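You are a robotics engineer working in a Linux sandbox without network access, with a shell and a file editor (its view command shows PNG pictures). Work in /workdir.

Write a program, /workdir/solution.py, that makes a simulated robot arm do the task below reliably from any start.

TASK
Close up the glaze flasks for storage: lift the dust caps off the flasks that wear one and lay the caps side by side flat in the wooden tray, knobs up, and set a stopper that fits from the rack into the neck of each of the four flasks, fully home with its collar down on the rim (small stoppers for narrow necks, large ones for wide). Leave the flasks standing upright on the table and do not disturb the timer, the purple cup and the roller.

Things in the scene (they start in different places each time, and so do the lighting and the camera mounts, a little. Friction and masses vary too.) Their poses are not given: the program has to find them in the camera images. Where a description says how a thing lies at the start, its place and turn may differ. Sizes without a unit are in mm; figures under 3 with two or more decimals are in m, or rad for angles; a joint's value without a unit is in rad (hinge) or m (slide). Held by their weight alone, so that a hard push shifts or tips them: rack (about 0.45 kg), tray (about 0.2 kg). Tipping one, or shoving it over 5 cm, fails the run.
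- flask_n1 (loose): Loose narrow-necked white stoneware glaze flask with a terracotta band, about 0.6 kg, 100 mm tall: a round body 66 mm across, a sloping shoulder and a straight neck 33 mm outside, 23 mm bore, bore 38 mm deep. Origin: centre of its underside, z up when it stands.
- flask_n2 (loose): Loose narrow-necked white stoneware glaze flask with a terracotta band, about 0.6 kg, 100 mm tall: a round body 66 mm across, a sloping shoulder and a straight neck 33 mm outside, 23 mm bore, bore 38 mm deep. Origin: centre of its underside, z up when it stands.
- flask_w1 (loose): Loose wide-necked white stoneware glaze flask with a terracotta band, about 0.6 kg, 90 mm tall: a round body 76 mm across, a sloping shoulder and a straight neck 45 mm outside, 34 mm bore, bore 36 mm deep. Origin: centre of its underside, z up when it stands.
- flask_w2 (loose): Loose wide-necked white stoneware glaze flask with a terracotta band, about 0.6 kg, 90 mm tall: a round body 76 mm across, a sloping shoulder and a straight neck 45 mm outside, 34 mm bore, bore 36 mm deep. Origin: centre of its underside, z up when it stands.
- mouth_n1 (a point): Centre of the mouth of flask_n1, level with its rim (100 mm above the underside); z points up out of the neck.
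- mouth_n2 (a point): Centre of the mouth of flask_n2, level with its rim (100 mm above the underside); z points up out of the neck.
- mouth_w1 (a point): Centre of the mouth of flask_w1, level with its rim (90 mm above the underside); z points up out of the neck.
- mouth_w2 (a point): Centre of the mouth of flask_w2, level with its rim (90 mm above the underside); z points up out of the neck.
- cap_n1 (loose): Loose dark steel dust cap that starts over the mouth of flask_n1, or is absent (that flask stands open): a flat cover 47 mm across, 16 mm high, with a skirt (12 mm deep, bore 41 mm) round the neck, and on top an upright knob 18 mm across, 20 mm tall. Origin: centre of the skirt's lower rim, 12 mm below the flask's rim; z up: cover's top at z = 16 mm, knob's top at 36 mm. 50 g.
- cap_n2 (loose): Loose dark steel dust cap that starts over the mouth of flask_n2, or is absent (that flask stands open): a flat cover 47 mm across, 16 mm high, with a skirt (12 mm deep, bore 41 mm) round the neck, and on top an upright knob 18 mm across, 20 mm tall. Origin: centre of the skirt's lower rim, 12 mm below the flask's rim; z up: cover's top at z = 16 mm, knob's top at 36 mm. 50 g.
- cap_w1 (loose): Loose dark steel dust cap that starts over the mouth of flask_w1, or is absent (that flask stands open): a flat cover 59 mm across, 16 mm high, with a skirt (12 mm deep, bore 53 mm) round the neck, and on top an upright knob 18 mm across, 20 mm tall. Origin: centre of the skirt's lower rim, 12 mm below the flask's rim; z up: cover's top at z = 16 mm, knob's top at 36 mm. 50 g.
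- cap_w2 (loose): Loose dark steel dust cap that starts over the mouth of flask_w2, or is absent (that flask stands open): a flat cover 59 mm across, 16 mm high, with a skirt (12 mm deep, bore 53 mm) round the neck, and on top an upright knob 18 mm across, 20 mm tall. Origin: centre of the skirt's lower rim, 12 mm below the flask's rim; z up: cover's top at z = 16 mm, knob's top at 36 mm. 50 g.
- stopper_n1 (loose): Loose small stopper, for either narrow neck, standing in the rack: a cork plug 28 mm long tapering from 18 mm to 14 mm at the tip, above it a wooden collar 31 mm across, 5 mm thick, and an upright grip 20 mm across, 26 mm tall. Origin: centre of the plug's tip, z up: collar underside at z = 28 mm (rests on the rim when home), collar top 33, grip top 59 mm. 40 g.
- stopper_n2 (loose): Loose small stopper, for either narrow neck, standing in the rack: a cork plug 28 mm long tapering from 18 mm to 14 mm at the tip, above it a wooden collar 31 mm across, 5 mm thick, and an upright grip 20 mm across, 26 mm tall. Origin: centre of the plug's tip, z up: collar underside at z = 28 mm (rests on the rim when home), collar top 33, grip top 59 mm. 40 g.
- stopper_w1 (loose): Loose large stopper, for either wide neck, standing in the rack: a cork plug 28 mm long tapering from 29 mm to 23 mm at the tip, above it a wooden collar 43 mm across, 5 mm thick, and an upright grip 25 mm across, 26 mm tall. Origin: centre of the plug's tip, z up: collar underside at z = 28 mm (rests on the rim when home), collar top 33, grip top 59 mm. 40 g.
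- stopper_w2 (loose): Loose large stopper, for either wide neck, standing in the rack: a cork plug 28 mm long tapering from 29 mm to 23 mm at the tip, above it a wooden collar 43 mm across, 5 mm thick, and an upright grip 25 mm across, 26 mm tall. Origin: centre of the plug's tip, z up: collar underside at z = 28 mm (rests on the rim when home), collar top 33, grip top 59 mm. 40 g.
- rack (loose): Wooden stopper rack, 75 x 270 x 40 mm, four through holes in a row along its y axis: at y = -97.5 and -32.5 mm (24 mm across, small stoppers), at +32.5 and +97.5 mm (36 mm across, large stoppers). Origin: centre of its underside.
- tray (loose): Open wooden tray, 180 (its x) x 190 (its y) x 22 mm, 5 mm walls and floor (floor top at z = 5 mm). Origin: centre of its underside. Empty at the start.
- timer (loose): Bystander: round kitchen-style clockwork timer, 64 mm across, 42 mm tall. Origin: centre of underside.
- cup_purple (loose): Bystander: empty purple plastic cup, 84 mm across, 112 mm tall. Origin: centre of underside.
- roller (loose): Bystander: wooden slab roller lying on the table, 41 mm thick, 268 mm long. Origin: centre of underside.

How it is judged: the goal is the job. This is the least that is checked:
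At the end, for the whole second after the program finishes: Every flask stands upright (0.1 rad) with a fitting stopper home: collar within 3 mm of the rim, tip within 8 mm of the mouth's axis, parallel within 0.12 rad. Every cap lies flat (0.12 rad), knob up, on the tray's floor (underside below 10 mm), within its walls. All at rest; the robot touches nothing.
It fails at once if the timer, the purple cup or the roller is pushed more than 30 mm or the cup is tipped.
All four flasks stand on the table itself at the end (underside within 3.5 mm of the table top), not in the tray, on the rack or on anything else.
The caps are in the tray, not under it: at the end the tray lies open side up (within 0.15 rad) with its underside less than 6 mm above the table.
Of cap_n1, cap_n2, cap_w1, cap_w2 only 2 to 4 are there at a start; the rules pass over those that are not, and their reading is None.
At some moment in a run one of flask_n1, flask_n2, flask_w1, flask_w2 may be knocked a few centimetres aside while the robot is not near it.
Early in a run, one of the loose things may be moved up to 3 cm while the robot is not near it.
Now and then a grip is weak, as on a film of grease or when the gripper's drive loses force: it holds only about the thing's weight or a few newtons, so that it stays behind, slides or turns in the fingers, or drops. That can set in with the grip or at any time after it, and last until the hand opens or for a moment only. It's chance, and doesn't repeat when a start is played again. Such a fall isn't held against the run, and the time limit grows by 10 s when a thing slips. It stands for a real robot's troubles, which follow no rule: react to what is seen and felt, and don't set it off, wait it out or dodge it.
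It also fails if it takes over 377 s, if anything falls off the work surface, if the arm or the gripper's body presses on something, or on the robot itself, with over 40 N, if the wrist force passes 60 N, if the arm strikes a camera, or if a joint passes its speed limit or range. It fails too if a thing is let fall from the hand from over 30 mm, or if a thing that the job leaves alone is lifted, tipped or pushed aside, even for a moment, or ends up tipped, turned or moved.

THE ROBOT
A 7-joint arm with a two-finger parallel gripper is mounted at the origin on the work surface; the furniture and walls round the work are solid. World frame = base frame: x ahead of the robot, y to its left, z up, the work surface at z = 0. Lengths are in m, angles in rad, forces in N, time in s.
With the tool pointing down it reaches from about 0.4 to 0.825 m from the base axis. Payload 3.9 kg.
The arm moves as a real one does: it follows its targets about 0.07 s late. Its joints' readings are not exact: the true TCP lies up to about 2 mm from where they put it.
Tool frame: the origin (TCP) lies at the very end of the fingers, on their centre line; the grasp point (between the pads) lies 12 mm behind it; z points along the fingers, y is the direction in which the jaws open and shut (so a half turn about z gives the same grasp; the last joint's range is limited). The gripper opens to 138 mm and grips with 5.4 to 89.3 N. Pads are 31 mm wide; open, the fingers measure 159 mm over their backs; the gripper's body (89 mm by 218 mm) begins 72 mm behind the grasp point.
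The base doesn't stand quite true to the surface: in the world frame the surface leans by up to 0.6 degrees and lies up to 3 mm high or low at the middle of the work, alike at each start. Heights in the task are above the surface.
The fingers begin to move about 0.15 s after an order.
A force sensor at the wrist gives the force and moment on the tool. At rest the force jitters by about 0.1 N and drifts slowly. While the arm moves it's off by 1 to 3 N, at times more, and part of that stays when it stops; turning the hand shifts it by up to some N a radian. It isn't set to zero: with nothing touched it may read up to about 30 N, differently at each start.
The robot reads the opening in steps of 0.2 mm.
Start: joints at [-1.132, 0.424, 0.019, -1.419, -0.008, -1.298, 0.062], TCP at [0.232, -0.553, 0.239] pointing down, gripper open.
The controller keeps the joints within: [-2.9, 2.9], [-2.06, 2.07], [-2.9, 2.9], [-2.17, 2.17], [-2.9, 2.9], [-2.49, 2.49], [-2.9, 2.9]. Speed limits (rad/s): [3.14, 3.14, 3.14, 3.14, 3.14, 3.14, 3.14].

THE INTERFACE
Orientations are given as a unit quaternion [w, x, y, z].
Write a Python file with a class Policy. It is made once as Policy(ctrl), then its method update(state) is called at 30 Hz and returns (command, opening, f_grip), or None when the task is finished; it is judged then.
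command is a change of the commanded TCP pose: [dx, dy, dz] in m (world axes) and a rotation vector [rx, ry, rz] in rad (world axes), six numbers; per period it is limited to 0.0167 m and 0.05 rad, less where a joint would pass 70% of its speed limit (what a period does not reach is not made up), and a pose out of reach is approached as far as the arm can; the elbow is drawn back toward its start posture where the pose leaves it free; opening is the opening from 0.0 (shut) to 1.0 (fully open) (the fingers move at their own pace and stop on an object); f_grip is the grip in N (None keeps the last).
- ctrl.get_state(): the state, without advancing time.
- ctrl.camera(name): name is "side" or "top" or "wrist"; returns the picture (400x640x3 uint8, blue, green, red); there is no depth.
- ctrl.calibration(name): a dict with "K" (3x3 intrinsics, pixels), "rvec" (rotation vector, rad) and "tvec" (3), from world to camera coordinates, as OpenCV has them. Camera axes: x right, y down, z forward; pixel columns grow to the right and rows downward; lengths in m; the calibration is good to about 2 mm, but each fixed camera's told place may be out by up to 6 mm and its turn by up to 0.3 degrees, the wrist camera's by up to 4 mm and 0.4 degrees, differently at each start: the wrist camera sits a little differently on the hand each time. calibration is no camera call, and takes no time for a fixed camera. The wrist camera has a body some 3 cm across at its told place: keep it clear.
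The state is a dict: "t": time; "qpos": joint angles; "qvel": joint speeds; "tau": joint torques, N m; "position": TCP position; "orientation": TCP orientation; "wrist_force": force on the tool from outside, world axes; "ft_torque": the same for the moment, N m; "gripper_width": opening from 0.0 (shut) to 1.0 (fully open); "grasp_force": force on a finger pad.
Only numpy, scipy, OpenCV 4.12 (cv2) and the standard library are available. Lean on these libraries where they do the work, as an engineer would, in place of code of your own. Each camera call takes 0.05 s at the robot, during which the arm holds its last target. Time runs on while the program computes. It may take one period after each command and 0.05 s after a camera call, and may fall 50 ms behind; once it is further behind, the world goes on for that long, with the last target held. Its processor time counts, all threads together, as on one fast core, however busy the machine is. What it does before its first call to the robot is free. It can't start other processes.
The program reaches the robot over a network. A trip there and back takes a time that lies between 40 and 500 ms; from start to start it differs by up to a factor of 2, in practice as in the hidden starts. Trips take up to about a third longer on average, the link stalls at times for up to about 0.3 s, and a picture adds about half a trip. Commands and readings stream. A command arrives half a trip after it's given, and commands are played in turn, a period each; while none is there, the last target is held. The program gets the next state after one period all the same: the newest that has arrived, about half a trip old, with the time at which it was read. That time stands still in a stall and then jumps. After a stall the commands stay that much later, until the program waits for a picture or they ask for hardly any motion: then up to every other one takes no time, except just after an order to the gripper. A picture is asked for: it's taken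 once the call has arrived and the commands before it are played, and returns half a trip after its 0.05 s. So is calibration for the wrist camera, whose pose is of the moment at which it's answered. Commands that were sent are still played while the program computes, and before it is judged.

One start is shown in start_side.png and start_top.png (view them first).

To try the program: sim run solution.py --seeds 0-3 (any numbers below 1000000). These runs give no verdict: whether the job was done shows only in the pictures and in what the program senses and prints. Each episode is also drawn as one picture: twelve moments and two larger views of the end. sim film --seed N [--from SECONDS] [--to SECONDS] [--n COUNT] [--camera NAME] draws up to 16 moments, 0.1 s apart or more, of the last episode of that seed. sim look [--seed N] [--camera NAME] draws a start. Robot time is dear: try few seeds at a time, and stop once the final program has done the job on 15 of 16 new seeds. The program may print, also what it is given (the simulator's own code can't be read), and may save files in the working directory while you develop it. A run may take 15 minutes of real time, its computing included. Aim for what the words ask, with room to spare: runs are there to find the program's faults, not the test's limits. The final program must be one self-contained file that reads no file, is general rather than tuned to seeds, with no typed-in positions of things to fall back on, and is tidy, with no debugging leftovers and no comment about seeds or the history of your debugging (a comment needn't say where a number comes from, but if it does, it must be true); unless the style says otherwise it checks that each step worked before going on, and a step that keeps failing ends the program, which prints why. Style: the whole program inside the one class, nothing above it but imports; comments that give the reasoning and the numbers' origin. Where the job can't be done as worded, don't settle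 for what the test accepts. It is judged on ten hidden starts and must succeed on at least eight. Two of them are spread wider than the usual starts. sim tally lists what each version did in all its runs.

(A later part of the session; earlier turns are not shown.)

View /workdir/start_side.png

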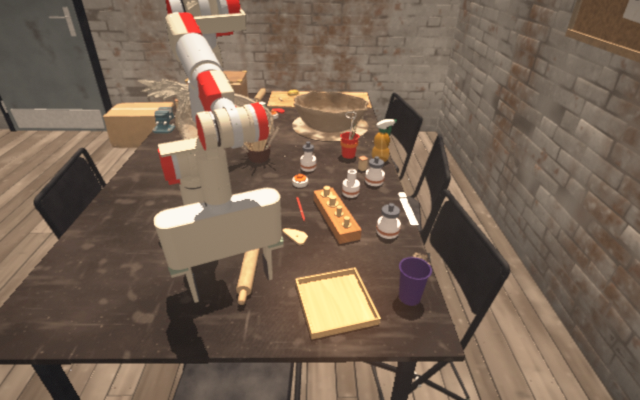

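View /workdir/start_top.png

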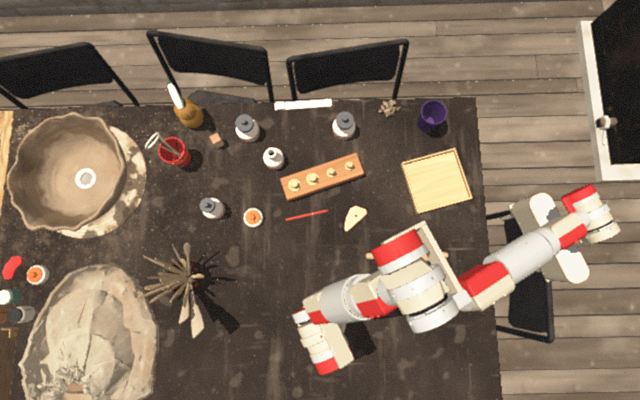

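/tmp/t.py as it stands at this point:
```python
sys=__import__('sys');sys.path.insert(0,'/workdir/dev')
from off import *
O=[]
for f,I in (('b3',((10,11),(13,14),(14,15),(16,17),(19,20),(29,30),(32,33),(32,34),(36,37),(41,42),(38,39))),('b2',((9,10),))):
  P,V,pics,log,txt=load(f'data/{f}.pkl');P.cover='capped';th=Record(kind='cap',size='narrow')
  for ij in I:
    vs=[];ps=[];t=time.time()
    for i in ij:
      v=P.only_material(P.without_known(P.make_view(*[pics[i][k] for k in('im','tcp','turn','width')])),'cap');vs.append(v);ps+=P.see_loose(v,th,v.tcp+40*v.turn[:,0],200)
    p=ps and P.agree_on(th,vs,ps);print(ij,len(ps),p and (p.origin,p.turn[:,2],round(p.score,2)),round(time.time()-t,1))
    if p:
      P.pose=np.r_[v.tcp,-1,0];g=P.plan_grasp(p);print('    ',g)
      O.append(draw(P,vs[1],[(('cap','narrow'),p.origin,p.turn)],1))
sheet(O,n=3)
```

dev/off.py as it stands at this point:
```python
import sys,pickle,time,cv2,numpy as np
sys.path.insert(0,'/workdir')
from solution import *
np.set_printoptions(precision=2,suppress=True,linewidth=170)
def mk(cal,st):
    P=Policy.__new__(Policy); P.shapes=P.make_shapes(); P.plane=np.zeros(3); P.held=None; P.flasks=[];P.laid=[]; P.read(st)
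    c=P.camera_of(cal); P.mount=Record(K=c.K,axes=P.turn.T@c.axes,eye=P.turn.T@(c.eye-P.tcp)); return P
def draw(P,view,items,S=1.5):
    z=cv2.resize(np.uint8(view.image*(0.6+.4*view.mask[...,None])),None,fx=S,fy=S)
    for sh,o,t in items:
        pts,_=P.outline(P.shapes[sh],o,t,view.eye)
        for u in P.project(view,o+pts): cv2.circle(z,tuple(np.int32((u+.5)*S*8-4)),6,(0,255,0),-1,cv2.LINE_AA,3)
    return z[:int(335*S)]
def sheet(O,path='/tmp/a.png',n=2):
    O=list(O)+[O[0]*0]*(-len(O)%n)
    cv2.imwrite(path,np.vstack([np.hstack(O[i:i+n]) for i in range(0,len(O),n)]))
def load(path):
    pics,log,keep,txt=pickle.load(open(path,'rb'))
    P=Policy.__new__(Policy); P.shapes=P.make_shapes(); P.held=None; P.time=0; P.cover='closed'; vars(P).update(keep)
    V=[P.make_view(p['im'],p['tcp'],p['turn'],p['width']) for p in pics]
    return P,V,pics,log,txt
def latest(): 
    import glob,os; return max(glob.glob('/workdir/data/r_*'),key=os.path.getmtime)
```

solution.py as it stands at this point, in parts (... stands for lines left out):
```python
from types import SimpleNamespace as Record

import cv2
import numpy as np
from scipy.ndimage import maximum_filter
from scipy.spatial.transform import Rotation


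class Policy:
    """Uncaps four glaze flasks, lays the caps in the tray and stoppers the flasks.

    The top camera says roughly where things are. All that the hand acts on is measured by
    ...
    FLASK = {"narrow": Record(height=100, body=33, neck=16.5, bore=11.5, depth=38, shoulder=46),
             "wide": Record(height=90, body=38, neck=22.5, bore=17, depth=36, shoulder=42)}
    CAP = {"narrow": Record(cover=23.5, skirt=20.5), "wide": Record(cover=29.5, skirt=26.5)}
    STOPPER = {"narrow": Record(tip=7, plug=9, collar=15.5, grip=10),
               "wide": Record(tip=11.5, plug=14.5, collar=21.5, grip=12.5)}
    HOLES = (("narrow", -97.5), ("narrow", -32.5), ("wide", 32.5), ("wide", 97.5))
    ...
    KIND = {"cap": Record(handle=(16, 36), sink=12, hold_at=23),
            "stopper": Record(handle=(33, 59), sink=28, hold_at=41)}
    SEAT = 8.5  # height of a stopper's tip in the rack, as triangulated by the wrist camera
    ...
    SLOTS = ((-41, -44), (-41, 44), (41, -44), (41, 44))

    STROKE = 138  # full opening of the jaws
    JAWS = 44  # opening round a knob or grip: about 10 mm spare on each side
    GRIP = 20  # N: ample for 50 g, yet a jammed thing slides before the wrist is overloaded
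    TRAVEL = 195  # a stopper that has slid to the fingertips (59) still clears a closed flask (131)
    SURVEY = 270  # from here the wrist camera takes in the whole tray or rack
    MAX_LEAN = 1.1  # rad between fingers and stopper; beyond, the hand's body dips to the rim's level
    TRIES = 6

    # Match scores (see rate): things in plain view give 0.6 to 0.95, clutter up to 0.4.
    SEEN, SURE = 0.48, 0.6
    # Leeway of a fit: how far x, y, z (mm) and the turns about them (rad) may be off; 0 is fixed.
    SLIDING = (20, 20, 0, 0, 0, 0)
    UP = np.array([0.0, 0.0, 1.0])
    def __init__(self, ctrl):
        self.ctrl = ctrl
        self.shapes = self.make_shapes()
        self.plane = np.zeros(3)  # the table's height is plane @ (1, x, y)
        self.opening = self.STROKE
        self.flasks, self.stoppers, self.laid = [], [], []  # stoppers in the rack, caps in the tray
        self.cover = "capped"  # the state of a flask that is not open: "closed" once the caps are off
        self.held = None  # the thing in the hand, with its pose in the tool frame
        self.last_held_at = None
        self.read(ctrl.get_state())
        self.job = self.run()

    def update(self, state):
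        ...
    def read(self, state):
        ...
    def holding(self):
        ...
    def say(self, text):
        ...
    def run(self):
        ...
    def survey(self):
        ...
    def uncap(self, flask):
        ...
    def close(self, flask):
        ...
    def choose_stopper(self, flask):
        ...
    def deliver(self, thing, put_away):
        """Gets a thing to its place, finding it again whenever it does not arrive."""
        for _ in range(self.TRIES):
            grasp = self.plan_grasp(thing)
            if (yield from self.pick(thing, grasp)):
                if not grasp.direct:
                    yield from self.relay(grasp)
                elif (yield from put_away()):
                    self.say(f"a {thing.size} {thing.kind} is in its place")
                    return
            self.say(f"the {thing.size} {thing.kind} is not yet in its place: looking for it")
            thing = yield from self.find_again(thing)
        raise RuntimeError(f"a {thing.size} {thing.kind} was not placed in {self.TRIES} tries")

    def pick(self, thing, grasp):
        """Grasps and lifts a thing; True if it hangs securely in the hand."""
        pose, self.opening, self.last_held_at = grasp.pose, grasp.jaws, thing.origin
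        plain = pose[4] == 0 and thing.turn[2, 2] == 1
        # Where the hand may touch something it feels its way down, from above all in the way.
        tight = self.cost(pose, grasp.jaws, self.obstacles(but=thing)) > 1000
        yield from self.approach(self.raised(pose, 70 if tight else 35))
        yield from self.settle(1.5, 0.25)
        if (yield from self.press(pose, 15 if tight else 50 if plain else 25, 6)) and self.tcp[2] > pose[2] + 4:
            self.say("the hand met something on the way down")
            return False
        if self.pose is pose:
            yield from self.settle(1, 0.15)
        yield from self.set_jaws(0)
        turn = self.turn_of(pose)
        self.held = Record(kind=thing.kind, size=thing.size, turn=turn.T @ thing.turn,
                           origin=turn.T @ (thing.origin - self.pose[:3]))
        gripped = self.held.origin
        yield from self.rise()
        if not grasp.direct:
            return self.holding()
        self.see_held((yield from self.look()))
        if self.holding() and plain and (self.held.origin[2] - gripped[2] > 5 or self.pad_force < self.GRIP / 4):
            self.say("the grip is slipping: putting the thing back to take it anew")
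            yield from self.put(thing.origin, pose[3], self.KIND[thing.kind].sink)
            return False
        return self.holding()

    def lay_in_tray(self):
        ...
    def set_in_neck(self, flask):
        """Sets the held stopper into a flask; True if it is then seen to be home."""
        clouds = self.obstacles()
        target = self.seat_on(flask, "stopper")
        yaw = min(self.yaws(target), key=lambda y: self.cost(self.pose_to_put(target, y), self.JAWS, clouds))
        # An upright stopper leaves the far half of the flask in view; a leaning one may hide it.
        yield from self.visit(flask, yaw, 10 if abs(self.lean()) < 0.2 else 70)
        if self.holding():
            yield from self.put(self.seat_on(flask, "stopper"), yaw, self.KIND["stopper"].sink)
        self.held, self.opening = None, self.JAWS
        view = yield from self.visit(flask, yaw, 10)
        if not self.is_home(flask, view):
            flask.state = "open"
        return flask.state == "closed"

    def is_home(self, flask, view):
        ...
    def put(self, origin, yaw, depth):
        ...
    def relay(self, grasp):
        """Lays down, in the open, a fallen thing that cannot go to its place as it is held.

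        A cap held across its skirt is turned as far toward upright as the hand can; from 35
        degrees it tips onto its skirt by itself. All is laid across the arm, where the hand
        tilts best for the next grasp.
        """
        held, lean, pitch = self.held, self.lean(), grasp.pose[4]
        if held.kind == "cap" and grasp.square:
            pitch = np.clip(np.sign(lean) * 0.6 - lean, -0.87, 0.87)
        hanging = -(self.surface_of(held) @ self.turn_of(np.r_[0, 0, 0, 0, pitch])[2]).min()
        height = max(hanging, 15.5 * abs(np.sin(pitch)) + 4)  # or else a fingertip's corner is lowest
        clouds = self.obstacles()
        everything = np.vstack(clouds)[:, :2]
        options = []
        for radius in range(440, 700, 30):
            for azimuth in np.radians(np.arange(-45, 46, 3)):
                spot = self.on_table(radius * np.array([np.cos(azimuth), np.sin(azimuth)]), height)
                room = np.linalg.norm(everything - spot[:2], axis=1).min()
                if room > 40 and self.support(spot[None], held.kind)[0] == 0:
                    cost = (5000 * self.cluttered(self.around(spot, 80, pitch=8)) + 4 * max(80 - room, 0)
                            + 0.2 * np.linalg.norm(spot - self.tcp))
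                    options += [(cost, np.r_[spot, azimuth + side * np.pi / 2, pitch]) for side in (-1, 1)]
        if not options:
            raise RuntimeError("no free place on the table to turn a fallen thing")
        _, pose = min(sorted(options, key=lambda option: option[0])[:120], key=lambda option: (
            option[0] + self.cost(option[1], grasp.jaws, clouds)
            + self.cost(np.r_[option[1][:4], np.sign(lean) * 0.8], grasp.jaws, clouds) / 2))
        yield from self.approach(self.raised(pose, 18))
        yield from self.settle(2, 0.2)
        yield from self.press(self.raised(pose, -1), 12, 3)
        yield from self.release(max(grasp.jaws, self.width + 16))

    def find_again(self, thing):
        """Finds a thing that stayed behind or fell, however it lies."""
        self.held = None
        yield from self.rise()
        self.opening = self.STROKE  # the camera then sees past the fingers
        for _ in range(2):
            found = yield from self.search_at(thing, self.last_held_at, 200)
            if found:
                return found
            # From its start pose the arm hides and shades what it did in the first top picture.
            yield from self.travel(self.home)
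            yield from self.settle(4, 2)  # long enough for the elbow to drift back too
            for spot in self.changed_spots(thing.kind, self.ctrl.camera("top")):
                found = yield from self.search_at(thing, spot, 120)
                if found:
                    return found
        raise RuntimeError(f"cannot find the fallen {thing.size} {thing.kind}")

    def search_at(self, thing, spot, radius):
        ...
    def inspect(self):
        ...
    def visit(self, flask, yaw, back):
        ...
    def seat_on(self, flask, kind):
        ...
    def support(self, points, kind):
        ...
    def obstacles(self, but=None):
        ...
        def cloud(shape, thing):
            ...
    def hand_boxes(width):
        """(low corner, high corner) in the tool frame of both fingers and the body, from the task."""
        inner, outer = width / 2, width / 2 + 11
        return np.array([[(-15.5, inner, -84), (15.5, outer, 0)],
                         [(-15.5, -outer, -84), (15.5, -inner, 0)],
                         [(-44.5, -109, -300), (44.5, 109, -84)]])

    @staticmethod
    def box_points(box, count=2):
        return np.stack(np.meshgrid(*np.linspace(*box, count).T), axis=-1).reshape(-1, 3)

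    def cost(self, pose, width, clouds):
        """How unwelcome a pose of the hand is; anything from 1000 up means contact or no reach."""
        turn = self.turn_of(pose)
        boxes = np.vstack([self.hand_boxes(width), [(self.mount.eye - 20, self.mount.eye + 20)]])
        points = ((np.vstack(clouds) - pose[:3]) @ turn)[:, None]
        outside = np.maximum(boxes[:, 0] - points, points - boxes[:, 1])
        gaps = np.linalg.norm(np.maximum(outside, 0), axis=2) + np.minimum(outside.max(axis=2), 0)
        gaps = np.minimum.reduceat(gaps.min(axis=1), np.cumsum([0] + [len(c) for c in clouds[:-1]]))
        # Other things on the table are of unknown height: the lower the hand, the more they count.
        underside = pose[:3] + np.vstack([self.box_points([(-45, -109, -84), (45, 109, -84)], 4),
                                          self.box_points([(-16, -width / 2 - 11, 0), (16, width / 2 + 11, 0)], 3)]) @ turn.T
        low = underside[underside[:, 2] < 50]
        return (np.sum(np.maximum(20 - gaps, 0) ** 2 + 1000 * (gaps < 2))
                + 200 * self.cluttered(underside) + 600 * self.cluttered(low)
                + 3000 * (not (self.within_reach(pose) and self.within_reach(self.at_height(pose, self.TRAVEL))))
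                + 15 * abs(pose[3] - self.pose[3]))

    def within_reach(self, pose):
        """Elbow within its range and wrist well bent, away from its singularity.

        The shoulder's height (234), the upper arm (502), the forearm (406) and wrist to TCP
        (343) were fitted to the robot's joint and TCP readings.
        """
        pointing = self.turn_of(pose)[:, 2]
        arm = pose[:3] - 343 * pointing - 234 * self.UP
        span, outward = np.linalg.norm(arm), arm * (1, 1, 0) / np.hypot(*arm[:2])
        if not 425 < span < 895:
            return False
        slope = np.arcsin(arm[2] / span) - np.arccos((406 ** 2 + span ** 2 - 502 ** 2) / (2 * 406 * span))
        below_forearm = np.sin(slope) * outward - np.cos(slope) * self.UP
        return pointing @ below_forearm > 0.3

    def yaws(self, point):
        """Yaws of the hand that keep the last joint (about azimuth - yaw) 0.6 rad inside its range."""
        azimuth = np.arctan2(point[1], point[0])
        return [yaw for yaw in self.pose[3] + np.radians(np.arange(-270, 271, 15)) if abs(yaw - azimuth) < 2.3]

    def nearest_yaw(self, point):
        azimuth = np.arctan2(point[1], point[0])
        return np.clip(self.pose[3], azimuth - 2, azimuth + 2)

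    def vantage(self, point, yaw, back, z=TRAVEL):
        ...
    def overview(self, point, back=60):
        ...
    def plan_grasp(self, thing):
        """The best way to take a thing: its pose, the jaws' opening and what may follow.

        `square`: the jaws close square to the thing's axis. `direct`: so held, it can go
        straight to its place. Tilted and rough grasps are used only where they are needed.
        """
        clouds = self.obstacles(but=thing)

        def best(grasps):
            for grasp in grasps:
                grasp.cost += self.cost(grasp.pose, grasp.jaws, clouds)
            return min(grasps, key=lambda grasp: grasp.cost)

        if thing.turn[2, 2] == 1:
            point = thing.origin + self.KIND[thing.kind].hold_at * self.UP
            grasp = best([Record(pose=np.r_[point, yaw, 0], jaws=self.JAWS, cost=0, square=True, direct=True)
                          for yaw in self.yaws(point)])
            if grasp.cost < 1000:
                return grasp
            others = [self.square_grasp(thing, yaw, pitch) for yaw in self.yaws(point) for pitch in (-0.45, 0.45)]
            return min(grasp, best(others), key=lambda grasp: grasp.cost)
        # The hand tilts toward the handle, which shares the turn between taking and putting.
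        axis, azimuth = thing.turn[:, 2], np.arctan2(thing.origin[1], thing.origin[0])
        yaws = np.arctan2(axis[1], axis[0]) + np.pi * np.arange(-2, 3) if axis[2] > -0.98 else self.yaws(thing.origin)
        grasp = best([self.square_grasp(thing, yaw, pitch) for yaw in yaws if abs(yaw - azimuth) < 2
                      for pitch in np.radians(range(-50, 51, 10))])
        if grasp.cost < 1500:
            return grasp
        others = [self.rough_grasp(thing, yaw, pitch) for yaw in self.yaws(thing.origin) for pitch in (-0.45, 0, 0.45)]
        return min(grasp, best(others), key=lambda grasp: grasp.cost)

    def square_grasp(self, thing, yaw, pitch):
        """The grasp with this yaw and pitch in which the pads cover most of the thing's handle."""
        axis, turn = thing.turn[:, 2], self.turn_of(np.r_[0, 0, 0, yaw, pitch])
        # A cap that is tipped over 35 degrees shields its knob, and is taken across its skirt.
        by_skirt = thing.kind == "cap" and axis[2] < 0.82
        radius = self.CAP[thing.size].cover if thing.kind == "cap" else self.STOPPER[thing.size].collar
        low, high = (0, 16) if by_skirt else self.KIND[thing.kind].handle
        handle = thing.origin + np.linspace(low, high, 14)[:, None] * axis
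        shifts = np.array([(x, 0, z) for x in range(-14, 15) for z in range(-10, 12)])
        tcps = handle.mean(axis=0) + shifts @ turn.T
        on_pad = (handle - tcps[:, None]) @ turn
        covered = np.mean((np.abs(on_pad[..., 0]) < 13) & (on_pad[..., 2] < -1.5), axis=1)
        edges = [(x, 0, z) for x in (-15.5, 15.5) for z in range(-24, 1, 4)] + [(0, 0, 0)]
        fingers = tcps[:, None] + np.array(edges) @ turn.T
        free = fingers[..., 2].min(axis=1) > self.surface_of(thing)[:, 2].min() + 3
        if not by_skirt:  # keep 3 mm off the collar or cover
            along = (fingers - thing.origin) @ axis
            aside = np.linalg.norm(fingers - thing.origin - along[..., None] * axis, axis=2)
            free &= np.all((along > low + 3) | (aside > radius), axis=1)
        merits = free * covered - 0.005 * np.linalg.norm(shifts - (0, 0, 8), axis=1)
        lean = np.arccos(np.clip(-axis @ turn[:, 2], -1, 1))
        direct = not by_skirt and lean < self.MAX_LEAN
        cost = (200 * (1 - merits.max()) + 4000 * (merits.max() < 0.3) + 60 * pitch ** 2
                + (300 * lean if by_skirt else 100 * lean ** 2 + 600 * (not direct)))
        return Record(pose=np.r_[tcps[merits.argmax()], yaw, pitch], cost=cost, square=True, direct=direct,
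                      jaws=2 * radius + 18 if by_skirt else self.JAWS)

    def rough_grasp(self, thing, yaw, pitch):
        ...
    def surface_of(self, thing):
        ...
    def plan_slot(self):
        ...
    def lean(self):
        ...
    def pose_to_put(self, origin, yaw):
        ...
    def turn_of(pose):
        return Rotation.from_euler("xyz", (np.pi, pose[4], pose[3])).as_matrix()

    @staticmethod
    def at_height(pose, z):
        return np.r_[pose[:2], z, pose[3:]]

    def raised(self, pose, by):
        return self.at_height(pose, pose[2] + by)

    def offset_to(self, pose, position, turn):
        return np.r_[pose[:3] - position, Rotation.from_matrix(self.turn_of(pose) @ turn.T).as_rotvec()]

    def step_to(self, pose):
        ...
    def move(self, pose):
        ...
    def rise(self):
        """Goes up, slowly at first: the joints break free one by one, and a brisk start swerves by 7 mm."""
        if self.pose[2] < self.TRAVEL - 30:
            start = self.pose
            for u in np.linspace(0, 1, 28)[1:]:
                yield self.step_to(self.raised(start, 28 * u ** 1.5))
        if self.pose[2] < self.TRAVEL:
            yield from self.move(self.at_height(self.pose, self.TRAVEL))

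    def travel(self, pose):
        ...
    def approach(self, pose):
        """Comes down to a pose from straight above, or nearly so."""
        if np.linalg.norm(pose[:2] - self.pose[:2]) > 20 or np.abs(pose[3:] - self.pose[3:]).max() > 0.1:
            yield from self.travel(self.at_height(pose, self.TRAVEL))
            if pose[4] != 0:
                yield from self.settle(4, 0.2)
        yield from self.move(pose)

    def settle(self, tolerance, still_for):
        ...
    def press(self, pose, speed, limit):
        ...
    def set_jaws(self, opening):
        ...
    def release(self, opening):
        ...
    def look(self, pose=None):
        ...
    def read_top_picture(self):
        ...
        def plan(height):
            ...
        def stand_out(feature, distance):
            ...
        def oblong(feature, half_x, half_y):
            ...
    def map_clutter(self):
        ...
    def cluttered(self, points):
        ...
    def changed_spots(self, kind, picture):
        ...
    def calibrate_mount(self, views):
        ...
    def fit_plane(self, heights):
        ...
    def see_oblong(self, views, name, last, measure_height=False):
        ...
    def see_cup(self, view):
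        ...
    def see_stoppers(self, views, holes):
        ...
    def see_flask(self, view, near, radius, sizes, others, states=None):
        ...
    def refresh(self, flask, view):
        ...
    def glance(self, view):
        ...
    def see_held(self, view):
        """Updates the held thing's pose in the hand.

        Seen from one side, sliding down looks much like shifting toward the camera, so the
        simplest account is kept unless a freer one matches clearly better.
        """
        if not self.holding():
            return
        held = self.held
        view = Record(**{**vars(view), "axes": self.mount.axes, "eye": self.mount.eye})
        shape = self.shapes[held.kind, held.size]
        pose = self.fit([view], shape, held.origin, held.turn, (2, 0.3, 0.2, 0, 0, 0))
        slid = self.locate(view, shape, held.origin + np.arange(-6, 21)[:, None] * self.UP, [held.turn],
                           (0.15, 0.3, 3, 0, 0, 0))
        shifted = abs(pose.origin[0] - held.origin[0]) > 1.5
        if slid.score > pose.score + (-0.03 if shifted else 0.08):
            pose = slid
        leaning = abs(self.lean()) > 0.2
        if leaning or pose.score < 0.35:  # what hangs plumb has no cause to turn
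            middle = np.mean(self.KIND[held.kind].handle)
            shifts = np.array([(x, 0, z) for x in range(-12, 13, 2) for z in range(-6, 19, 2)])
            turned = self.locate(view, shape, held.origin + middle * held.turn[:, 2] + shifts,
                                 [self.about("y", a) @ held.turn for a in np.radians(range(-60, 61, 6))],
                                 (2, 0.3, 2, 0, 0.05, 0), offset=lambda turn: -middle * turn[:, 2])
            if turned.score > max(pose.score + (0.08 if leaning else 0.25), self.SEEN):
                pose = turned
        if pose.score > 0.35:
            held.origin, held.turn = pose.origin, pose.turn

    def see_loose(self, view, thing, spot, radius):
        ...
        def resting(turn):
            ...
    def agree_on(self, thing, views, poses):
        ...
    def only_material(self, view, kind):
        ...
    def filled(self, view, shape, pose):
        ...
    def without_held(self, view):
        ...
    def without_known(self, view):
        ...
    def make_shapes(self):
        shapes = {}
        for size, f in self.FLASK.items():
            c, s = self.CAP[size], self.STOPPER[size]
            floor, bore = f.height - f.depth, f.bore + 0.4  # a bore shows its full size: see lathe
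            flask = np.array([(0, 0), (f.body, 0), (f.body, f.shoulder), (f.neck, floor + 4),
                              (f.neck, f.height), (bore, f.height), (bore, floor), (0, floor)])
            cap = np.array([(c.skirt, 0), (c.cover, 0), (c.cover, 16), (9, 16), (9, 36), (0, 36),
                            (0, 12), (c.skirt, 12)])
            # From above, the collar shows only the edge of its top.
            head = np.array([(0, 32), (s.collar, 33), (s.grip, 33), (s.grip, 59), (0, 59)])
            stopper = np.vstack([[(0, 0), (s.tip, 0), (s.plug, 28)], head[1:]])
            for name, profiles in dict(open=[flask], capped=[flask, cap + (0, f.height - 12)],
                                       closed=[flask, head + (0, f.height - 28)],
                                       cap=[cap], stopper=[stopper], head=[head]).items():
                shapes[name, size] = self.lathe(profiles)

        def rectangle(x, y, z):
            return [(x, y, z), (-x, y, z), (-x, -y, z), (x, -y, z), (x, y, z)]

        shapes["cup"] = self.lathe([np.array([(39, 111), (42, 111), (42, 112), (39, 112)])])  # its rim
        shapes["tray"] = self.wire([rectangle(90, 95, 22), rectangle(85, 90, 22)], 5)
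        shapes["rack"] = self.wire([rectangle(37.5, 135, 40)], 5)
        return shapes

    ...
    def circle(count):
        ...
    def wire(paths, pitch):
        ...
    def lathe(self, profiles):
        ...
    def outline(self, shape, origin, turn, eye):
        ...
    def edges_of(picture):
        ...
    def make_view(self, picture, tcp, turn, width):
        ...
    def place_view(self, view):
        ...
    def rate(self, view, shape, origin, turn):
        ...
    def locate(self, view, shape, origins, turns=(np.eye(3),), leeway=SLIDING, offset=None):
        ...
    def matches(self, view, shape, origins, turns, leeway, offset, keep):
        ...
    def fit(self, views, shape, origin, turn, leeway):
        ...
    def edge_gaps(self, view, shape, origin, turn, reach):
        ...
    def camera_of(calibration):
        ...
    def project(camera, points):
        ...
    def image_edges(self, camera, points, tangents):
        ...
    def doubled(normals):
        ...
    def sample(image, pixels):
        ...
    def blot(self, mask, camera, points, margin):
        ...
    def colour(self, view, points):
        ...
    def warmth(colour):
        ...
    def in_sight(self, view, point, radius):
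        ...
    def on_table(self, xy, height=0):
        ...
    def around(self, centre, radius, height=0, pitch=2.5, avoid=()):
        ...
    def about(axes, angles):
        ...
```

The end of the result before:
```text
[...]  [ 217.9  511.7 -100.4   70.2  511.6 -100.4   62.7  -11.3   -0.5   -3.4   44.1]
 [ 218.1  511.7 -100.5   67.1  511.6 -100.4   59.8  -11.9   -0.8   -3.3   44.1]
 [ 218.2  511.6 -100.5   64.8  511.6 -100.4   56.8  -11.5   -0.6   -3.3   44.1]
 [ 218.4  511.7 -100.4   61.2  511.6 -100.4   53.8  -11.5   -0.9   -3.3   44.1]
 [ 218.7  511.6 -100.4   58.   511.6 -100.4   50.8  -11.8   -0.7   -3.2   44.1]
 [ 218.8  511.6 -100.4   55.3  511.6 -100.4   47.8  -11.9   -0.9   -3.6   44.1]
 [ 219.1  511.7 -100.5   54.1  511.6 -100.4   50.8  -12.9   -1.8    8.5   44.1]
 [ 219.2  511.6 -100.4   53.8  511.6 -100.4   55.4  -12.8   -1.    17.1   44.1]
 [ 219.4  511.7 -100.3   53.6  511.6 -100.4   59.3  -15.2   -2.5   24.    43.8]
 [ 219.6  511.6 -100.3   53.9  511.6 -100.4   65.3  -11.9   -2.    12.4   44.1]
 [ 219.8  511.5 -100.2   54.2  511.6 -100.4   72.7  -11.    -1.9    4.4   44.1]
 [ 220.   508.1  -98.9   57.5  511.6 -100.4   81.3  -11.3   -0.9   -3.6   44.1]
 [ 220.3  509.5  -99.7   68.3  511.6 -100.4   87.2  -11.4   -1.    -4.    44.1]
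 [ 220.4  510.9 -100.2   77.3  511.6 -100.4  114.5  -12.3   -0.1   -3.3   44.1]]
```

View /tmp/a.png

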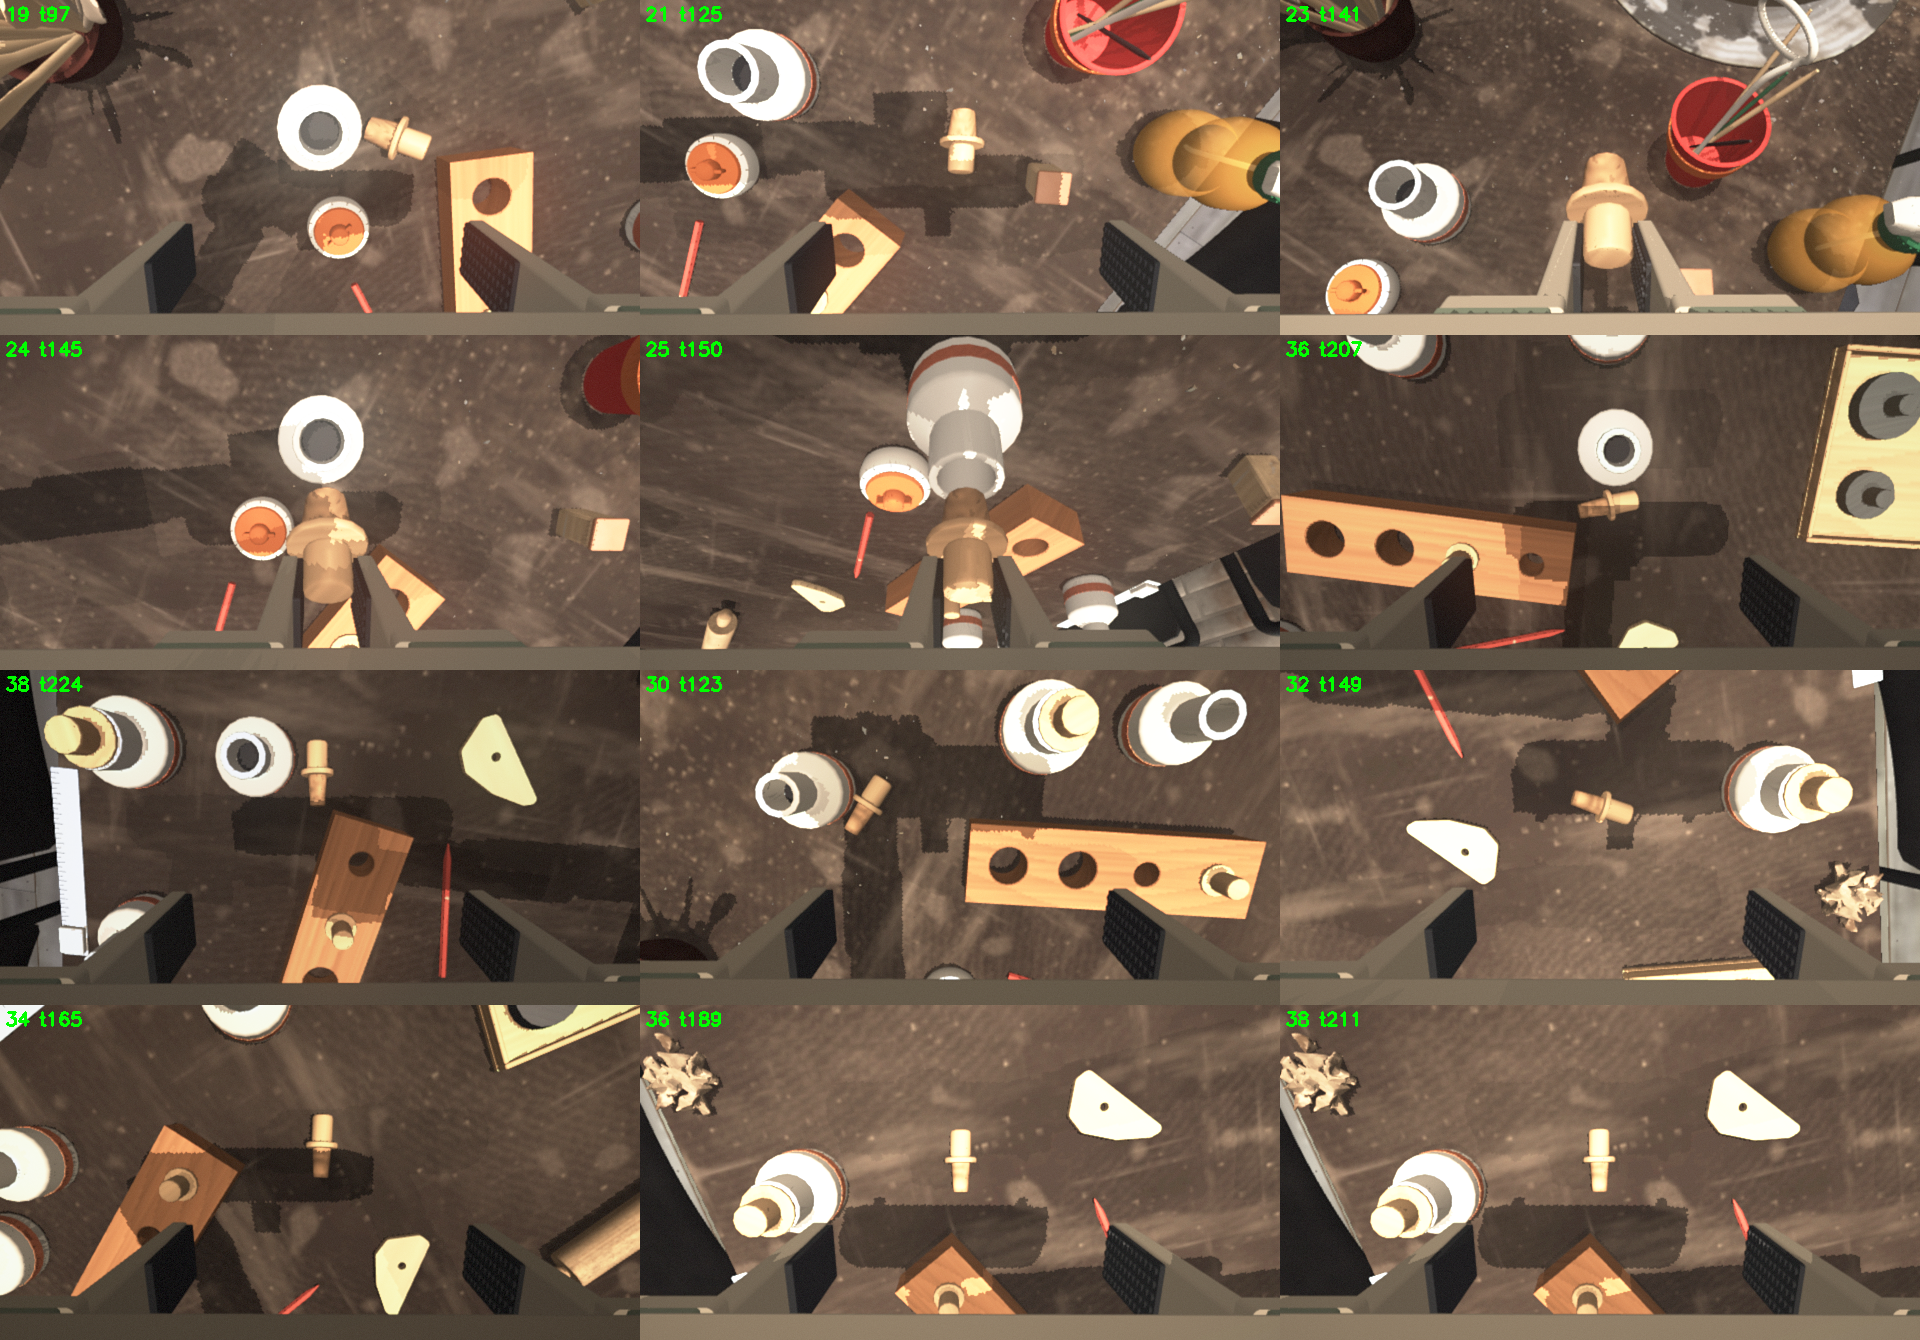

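```bash
cd /workdir; cat > /tmp/e.py <<'E'
s=open('solution.py').read()
def rep(a,b):
    global s
    assert s.count(a)>=1,a
    s=s.replace(a,b)
def sub(start,end,new):
    global s
    a=s.index(start);b=s.index(end,a);s=s[:a]+new+s[b:]
rep("MAX_LEAN = 1.1  # rad between fingers and stopper; beyond, the hand's body dips to the rim's level",
    "MAX_LEAN = 1.5  # rad between fingers and stopper: the hand must not tilt past level to insert it\n    CONTACT = 2000  # a pose that costs this much would touch something or is out of reach")
rep("""            stopper = np.vstack([[(0, 0), (s.tip, 0), (s.plug, 28)], head[1:]])
""","""            plug = [(0, 0), (s.tip, 0), (s.plug, 28)]
            stopper = np.vstack([plug, [(s.collar, 28)], head[1:]])
""")
rep("cap=[cap], stopper=[stopper], head=[head]).items():","cap=[cap], stopper=[stopper], head=[head],\n                                       hanging=[np.vstack([plug, head[1:]])]).items():")
rep("""        shape = self.shapes[held.kind, held.size]
        pose = self.fit([view], shape, held.origin""","""        leaning = abs(self.lean()) > 0.2
        shape = self.shapes["hanging" if held.kind == "stopper" and not leaning else held.kind, held.size]
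        pose = self.fit([view], shape, held.origin""")
rep("""        leaning = abs(self.lean()) > 0.2
        if leaning or""","        if leaning or")
sub("    def cost(","    def yaws(",'''    def cost(self, pose, width, clouds):
        """How unwelcome a pose of the hand is; a gap starts to count under 20 mm."""
        turn = self.turn_of(pose)
        camera, wrist = (self.mount.eye - 20, self.mount.eye + 20), [(-65, -65, -410), (65, 65, -280)]
        boxes = np.vstack([self.hand_boxes(width), [camera, wrist]])
        points = ((np.vstack(clouds) - pose[:3]) @ turn)[:, None]
        outside = np.maximum(boxes[:, 0] - points, points - boxes[:, 1])
        gaps = np.linalg.norm(np.maximum(outside, 0), axis=2) + np.minimum(outside.max(axis=2), 0)
        gaps = np.minimum.reduceat(gaps.min(axis=1), np.cumsum([0] + [len(c) for c in clouds[:-1]]))
        # Unknown things on the table stand up to 190 mm tall: the lower the hand, the more they count.
        reach = width / 2 + 11
        underside = pose[:3] + np.vstack([self.box_points([(-45, -109, -84), (45, 109, -84)], 4),
                                          self.box_points([(-16, -reach, 0), (16, reach, 0)], 3)]) @ turn.T
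        arm = pose[:3] + self.box_points([(-50, -50, -400), (50, 50, -150)], 5) @ turn.T
        clutter = (200 * self.cluttered(underside) + 1200 * self.cluttered(underside[underside[:, 2] < 50])
                   + 1000 * self.cluttered(arm[arm[:, 2] < 190]))
        reachable = self.within_reach(pose) and self.within_reach(self.above(pose))
        return (np.sum(np.maximum(20 - gaps, 0) ** 2 + self.CONTACT * (gaps < 2)) + clutter
                + 2 * self.CONTACT * (not reachable) + 15 * abs(pose[3] - self.pose[3]))

    def within_reach(self, pose):
        """Whether, with the elbow up, all joints stay in range and the wrist clear of its singularity.

        The shoulder's height (234), the upper arm (502), the forearm (406) and wrist to TCP
        (343) were fitted to the robot's joint and TCP readings.
        """
        turn = self.turn_of(pose)
        arm = pose[:3] - 343 * turn[:, 2] - 234 * self.UP
        span = np.linalg.norm(arm)
        if not 425 < span < 895:
            return False
        slope = np.arcsin(arm[2] / span) - np.arccos((406 ** 2 + span ** 2 - 502 ** 2) / (2 * 406 * span))
        forearm = self.about("yz", (np.pi / 2 - slope, np.arctan2(arm[1], arm[0])))
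        twist, bend, spin = Rotation.from_matrix(forearm.T @ turn @ self.about("z", np.pi)).as_euler("ZYZ")
        return abs(twist) < 1.9 and 0.35 < bend < 2.35 and abs(spin) < 2.6

''')
rep("[(-44.5, -109, -300), (44.5, 109, -84)]","[(-44.5, -109, -280), (44.5, 109, -84)]")
rep("    def raised(","""    def above(self, pose):
        \"\"\"The pose at the height for travelling; tilted, the body and camera hang up to 60 mm lower.\"\"\"
        return self.at_height(pose, self.TRAVEL + 60 * abs(np.sin(pose[4])))

    def raised(""")
rep("""        if self.pose[2] < self.TRAVEL:
            yield from self.move(self.at_height(self.pose, self.TRAVEL))""","""        if self.pose[2] < self.above(self.pose)[2]:
            yield from self.move(self.above(self.pose))""")
rep("yield from self.travel(self.at_height(pose, self.TRAVEL))","yield from self.travel(self.above(pose))")
rep("""            if (yield from self.pick(thing, grasp)):
""","""            if grasp.blocked and thing.turn[2, 2] < 1:
                yield from self.drag(thing)
            elif (yield from self.pick(thing, grasp)):
""")
sub("        # Where the hand may touch something it feels","            self.say(\"the hand met",'''        # Where the hand may touch something it feels its way down, from above all in the way.
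        yield from self.approach(self.raised(pose, 50 if grasp.blocked else 35))
        yield from self.settle(1.5, 0.25)
        speed = 8 if grasp.blocked else 50 if plain else 15
        if (yield from self.press(pose, speed, 6)) and self.tcp[2] > pose[2] + 4:
            self.bumped.append(pose)
''')
rep("        self.last_held_at = None\n","        self.last_held_at = None\n        self.bumped = []  # grasps in which the hand met something unforeseen\n")
rep("""                grasp.cost += self.cost(grasp.pose, grasp.jaws, clouds)
""","""                cost = self.cost(grasp.pose, grasp.jaws, clouds)
                cost += self.CONTACT * any(np.all(np.abs(grasp.pose - p) < (8, 8, 8, 0.2, 0.2)) for p in self.bumped)
                grasp.blocked = cost > self.CONTACT or grasp.cost > self.CONTACT
                grasp.cost += cost
""")
rep("straight to its place. Tilted and rough","straight to its place. `blocked`: even this grasp is obstructed. Tilted and rough\n       ")
rep("if grasp.cost < 1000:","if not grasp.blocked:");rep("if grasp.cost < 1500:","if not grasp.blocked:")
rep("range(-50, 51, 10))])","range(-50, 51, 5))])")
rep("""            free &= np.all((along > low + 3) | (aside > radius), axis=1)""","""            free &= np.all((along > low + 2.5) | (aside > 0.9 * radius), axis=1)""")
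rep("keep 3 mm off the collar or cover","keep off the collar or cover, where it juts out under the pads")
rep("4000 * (merits.max() < 0.3)","2 * self.CONTACT * (merits.max() < 0.4)")
rep("100 * lean ** 2 + 600 * (not direct)","150 * lean ** 2 + 600 * (not direct)")
rep("    def find_again(",'''    def drag(self, thing):
        """Draws a fallen thing out of a corner where no grasp fits, with the shut fingers on top of it."""
        points, clouds = self.surface_of(thing), self.obstacles()
        top = points[points[:, 2] > points[:, 2].max() - 3].mean(axis=0)
        everything = KDTree(np.vstack(clouds)[:, :2])

        def crowding(way):
            path = np.vstack([points[::5] + share * way for share in (0.25, 0.5, 0.75, 1)])
            return np.mean(np.maximum(40 - everything.query(path[:, :2])[0], 0) ** 2) + 3000 * self.cluttered(path)

        way = min(70 * self.circle(24), key=crowding)
        pose = min((np.r_[top + 15.5 * abs(np.sin(pitch)) * self.UP, yaw, pitch]
                    for yaw in self.yaws(top) for pitch in (-0.3, 0, 0.3)), key=lambda pose: (
            sum(self.cost(pose + np.r_[share * way, 0, 0], 0, clouds) for share in (0, 0.5, 1)) + 2000 * pose[4] ** 2))
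        self.say("no grasp fits: drawing it into the open")
        self.opening, self.last_held_at = 0, top + way
        yield from self.approach(self.raised(pose, 12))
        yield from self.settle(1.5, 0.25)
        yield from self.press(self.raised(pose, -8), 5, 2)
        for goal in np.linspace(self.raised(self.pose, -1), self.pose + np.r_[way[:2], -2, 0, 0], 70):
            yield self.step_to(goal)

    def find_again(''')
rep("from scipy.spatial.transform","from scipy.spatial import KDTree\nfrom scipy.spatial.transform")
rep("""        yaw = min(self.yaws(target), key=lambda y: self.cost(self.pose_to_put(target, y), self.JAWS, clouds))
""","""
        def best_yaw():
            clouds, target = self.obstacles(), self.seat_on(flask, "stopper")
            return min(self.yaws(target), key=lambda y: self.cost(self.pose_to_put(target, y), self.JAWS, clouds))

""")
rep("""        clouds = self.obstacles()
        target = self.seat_on(flask, "stopper")

""","")
rep("""        yield from self.visit(flask, yaw, 10 if abs(self.lean()) < 0.2 else 70)
        if self.holding():
""","""        yaw = best_yaw()
        view = yield from self.visit(flask, yaw, 10 if abs(self.lean()) < 0.2 else 70)
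        if self.holding():
            self.glance(self.without_held(view))
            yaw = best_yaw()
""")
open('solution.py','w').write(s)
E
python3 /tmp/e.py
sed -i "s/P.cover='closed';/P.cover='closed'; P.bumped=[];/" dev/off.py
cat > /tmp/t.py <<'E'
sys=__import__('sys');sys.path.insert(0,'/workdir/dev')
from off import *
for f,sz,I in (('c4','wide',((19,20),(21,22))),('c4','narrow',((36,37),(38,39))),('c5','narrow',((30,31),(32,33),(34,35),(36,37)))):
  P,V,pics,log,txt=load(f'data/{f}.pkl');th=Record(kind='stopper',size=sz)
  for ij in I:
    vs=[];ps=[];t=time.time()
    for i in ij:
      v=P.only_material(P.without_known(P.make_view(*[pics[i][k] for k in('im','tcp','turn','width')])),'stopper');vs.append(v);ps+=P.see_loose(v,th,v.tcp+40*v.turn[:,0],200)
    p=ps and P.agree_on(th,vs,ps);print(ij,len(ps),p and (p.origin,p.turn[:,2],round(p.score,2)),round(time.time()-t,1))
    if p:
      P.pose=np.r_[v.tcp,-1,0];t=time.time();g=P.plan_grasp(p);print('    ',g,time.time()-t)
      if g.direct:
        T=P.turn_of(g.pose);P.held=Record(kind='stopper',size=sz,turn=T.T@p.turn,origin=T.T@(p.origin-g.pose[:3]));cl=P.obstacles()
        for fl in P.flasks:
          tg=P.seat_on(fl,'stopper');c=sorted((round(P.cost(P.pose_to_put(tg,y),44,cl)),round(y,2)) for y in P.yaws(tg));print('        ',round(P.lean(),2),fl.origin.round(),np.array(c[:2]).tolist())
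        P.held=None
# check IK against logs
log=pickle.load(open('data/c4.pkl','rb'))[1]
for r in log[::300]:
    pose=r[10:15];turn=P.turn_of(pose);arm=pose[:3]-343*turn[:,2]-234*P.UP;span=np.linalg.norm(arm)
    if span>0 and span<900:
      slope=np.arcsin(arm[2]/span)-np.arccos((406**2+span**2-502**2)/(2*406*span));fo=P.about("yz",(np.pi/2-slope,np.arctan2(arm[1],arm[0])))
      print(pose[3:],Rotation.from_matrix(fo.T@turn@P.about("z",np.pi)).as_euler("ZYZ"),r[-3:],r[-5])
E
python3 /tmp/t.py 2>&1 | grep -v moved
```

```text
(19, 20) 12 (array([389.26, 276.45,   7.99]), array([ 0.8 , -0.52,  0.31]), np.float64(0.71)) 3.6
     namespace(pose=array([430.22, 249.69,  14.68,  -0.58,   0.26]), cost=np.float64(257.27736354656827), square=True, direct=np.True_, jaws=44, blocked=np.False_) 0.13504242897033691
         0.99 [345. 290.  -3.] [[4300.0, -1.26], [4304.0, -1.52]]
         0.99 [564. -87.  -3.] [[102.0, -1.0], [119.0, -1.26]]
         0.99 [662. 100.  -2.] [[134.0, -0.74], [135.0, -0.48]]
         0.99 [676. -82.  -3.] [[337.0, -0.74], [351.0, 0.57]]
(21, 22) 12 (array([508.5 , 357.8 ,   7.74]), array([ 0.48, -0.82,  0.31]), np.float64(0.75)) 3.6
     namespace(pose=array([531.56, 317.98,  13.11,  -1.05,   0.61]), cost=np.float64(156.50448049978934), square=True, direct=np.True_, jaws=44, blocked=np.False_) 0.10149192810058594
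         0.64 [345. 290.  -3.] [[264.0, -1.26], [269.0, -1.0]]
         0.64 [564. -87.  -3.] [[100.0, -0.74], [104.0, -1.0]]
         0.64 [662. 100.  -2.] [[144.0, -0.48], [148.0, -0.74]]
         0.64 [676. -82.  -3.] [[320.0, 0.83], [320.0, 1.09]]
(36, 37) 10 (array([503.54, -51.84,  18.41]), array([ 0.16, -0.96, -0.22]), np.float64(0.65)) 2.9
     namespace(pose=array([506.83, -80.54,   6.84,  -1.  ,  -0.45]), jaws=np.float64(51.461071970304545), square=False, direct=False, cost=np.float64(1426.3483793133798), blocked=np.False_) 0.21473336219787598
(38, 39) 11 (array([505.6 , -51.92,  20.33]), array([ 0.16, -0.96, -0.23]), np.float64(0.67)) 2.6
     namespace(pose=array([509.03, -80.53,   8.16,  -1.  ,  -0.45]), jaws=np.float64(51.174339846672865), square=False, direct=False, cost=np.float64(1499.5084306306521), blocked=np.False_) 0.18317294120788574
(30, 31) 7 (array([399.2 , 336.52,  19.15]), array([ 0.96, -0.07, -0.25]), np.float64(0.67)) 3.8
     namespace(pose=array([427.92, 335.89,   5.71,  -1.26,   0.45]), jaws=np.float64(74.02556869916174), square=False, direct=False, cost=np.float64(1295.7837822501017), blocked=np.False_) 0.19527316093444824
(32, 33) 12 (array([461.94, -92.02,  18.15]), array([ 0.84, -0.49, -0.22]), np.float64(0.65)) 3.2
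     namespace(pose=array([ 505.12, -117.  ,    3.53,   -0.52,    0.26]), cost=np.float64(1013.9231044784078), square=True, direct=np.False_, jaws=44, blocked=np.False_) 0.08822870254516602
(34, 35) 12 (array([472.39, -96.49,  18.83]), array([ 0.82, -0.52, -0.23]), np.float64(0.66)) 3.9
     namespace(pose=array([ 514.49, -123.13,    3.95,   -0.56,    0.26]), cost=np.float64(1025.967690430945), square=True, direct=np.False_, jaws=44, blocked=np.False_) 0.08482503890991211
(36, 37) 12 (array([496.69, -81.06,  17.77]), array([-0.25, -0.94, -0.22]), np.float64(0.65)) 2.7
     namespace(pose=array([ 483.93, -129.25,    3.04,   -1.83,    0.26]), cost=np.float64(1020.4075877526478), square=True, direct=np.False_, jaws=44, blocked=np.False_) 0.1667613983154297
[-1.17  0.  ] [-0.    1.29  0.  ] [-0.   -1.29  0.06] 0.02608458216941449
[-1.57  0.  ] [0.   1.29 1.56] [-0.02 -1.32  1.44] 0.0654899362707691
[-2.09  0.  ] [0.   1.18 1.96] [ 0.06 -1.24  1.81] -0.1395868918864232
[-2.62  0.  ] [0.   1.17 2.05] [ 0.04 -1.22  2.07] -0.08397815210100439
[-2.36  0.  ] [0.   1.18 2.24] [-0.07 -1.28  2.34] 0.11018493499039707
[0. 0.] [-0.    1.14 -0.52] [-0.13 -1.3  -0.37] 0.23101718978453778
[0.05 0.  ] [-0.    1.3  -0.53] [-0.04 -1.31 -0.44] 0.06600409281372
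[1.31 0.  ] [-0.    1.13 -0.94] [ 0.01 -1.13 -0.89] -0.026071154648985666
[ 2.62 -0.45] [ 0.38  1.1  -2.51] [ 0.34 -1.11 -2.41] 0.0943982670619497
[ 2.15 -0.45] [ 0.52  1.01 -2.13] [ 0.4  -1.   -1.97] 0.17431854255214407
[ 2.12 -0.3 ] [ 0.31  1.27 -1.91] [ 0.06 -1.19 -1.72] 0.014916963766105977
[ 2.09 -0.37] [ 0.38  1.23 -1.92] [ 0.41 -1.3  -1.85] 0.22926911489673937
[2.09 0.68] [-0.58  1.27 -0.69] [-0.5  -1.21 -0.7 ] -0.1796202471500973
[0.1 0. ] [-0.    1.1   0.18] [ 0.12 -1.11 -0.13] -0.37959532327063694
[0.26 0.  ] [-0.    1.29 -0.39] [ 0.01 -1.26 -0.27] -0.02342703943035779
[0.26 0.  ] [-0.    1.29 -0.39] [-0.03 -1.3  -0.31] 0.059054287622725805
[-0.  0.] [-0.    1.16 -0.15] [ 0.03 -1.12 -0.06] -0.08559756860312435
[-1.41  0.35] [0.34 1.08 0.83] [ 0.34 -1.15  0.9 ] -0.017330897145632296
[-1.41  0.35] [0.31 1.33 0.92] [ 0.22 -1.25  1.15] 0.015744243793475755
[-1.41  0.  ] [-0.    1.11  1.38] [-0.01 -1.11  1.46] 0.0435969775915519
[-1.41  0.35] [0.33 1.1  0.84] [ 0.3  -1.07  0.93] 0.09732871445613918
[-1.41  0.35] [0.34 1.08 0.84] [ 0.3  -1.09  0.93] 0.08177745145721342
[-1.41  0.35] [0.31 1.33 0.92] [ 0.3  -1.34  0.99] 0.04490708956031929
[-1.41  0.  ] [0.   1.15 1.47] [-0.   -1.11  1.48] 0.015070253358241496
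```

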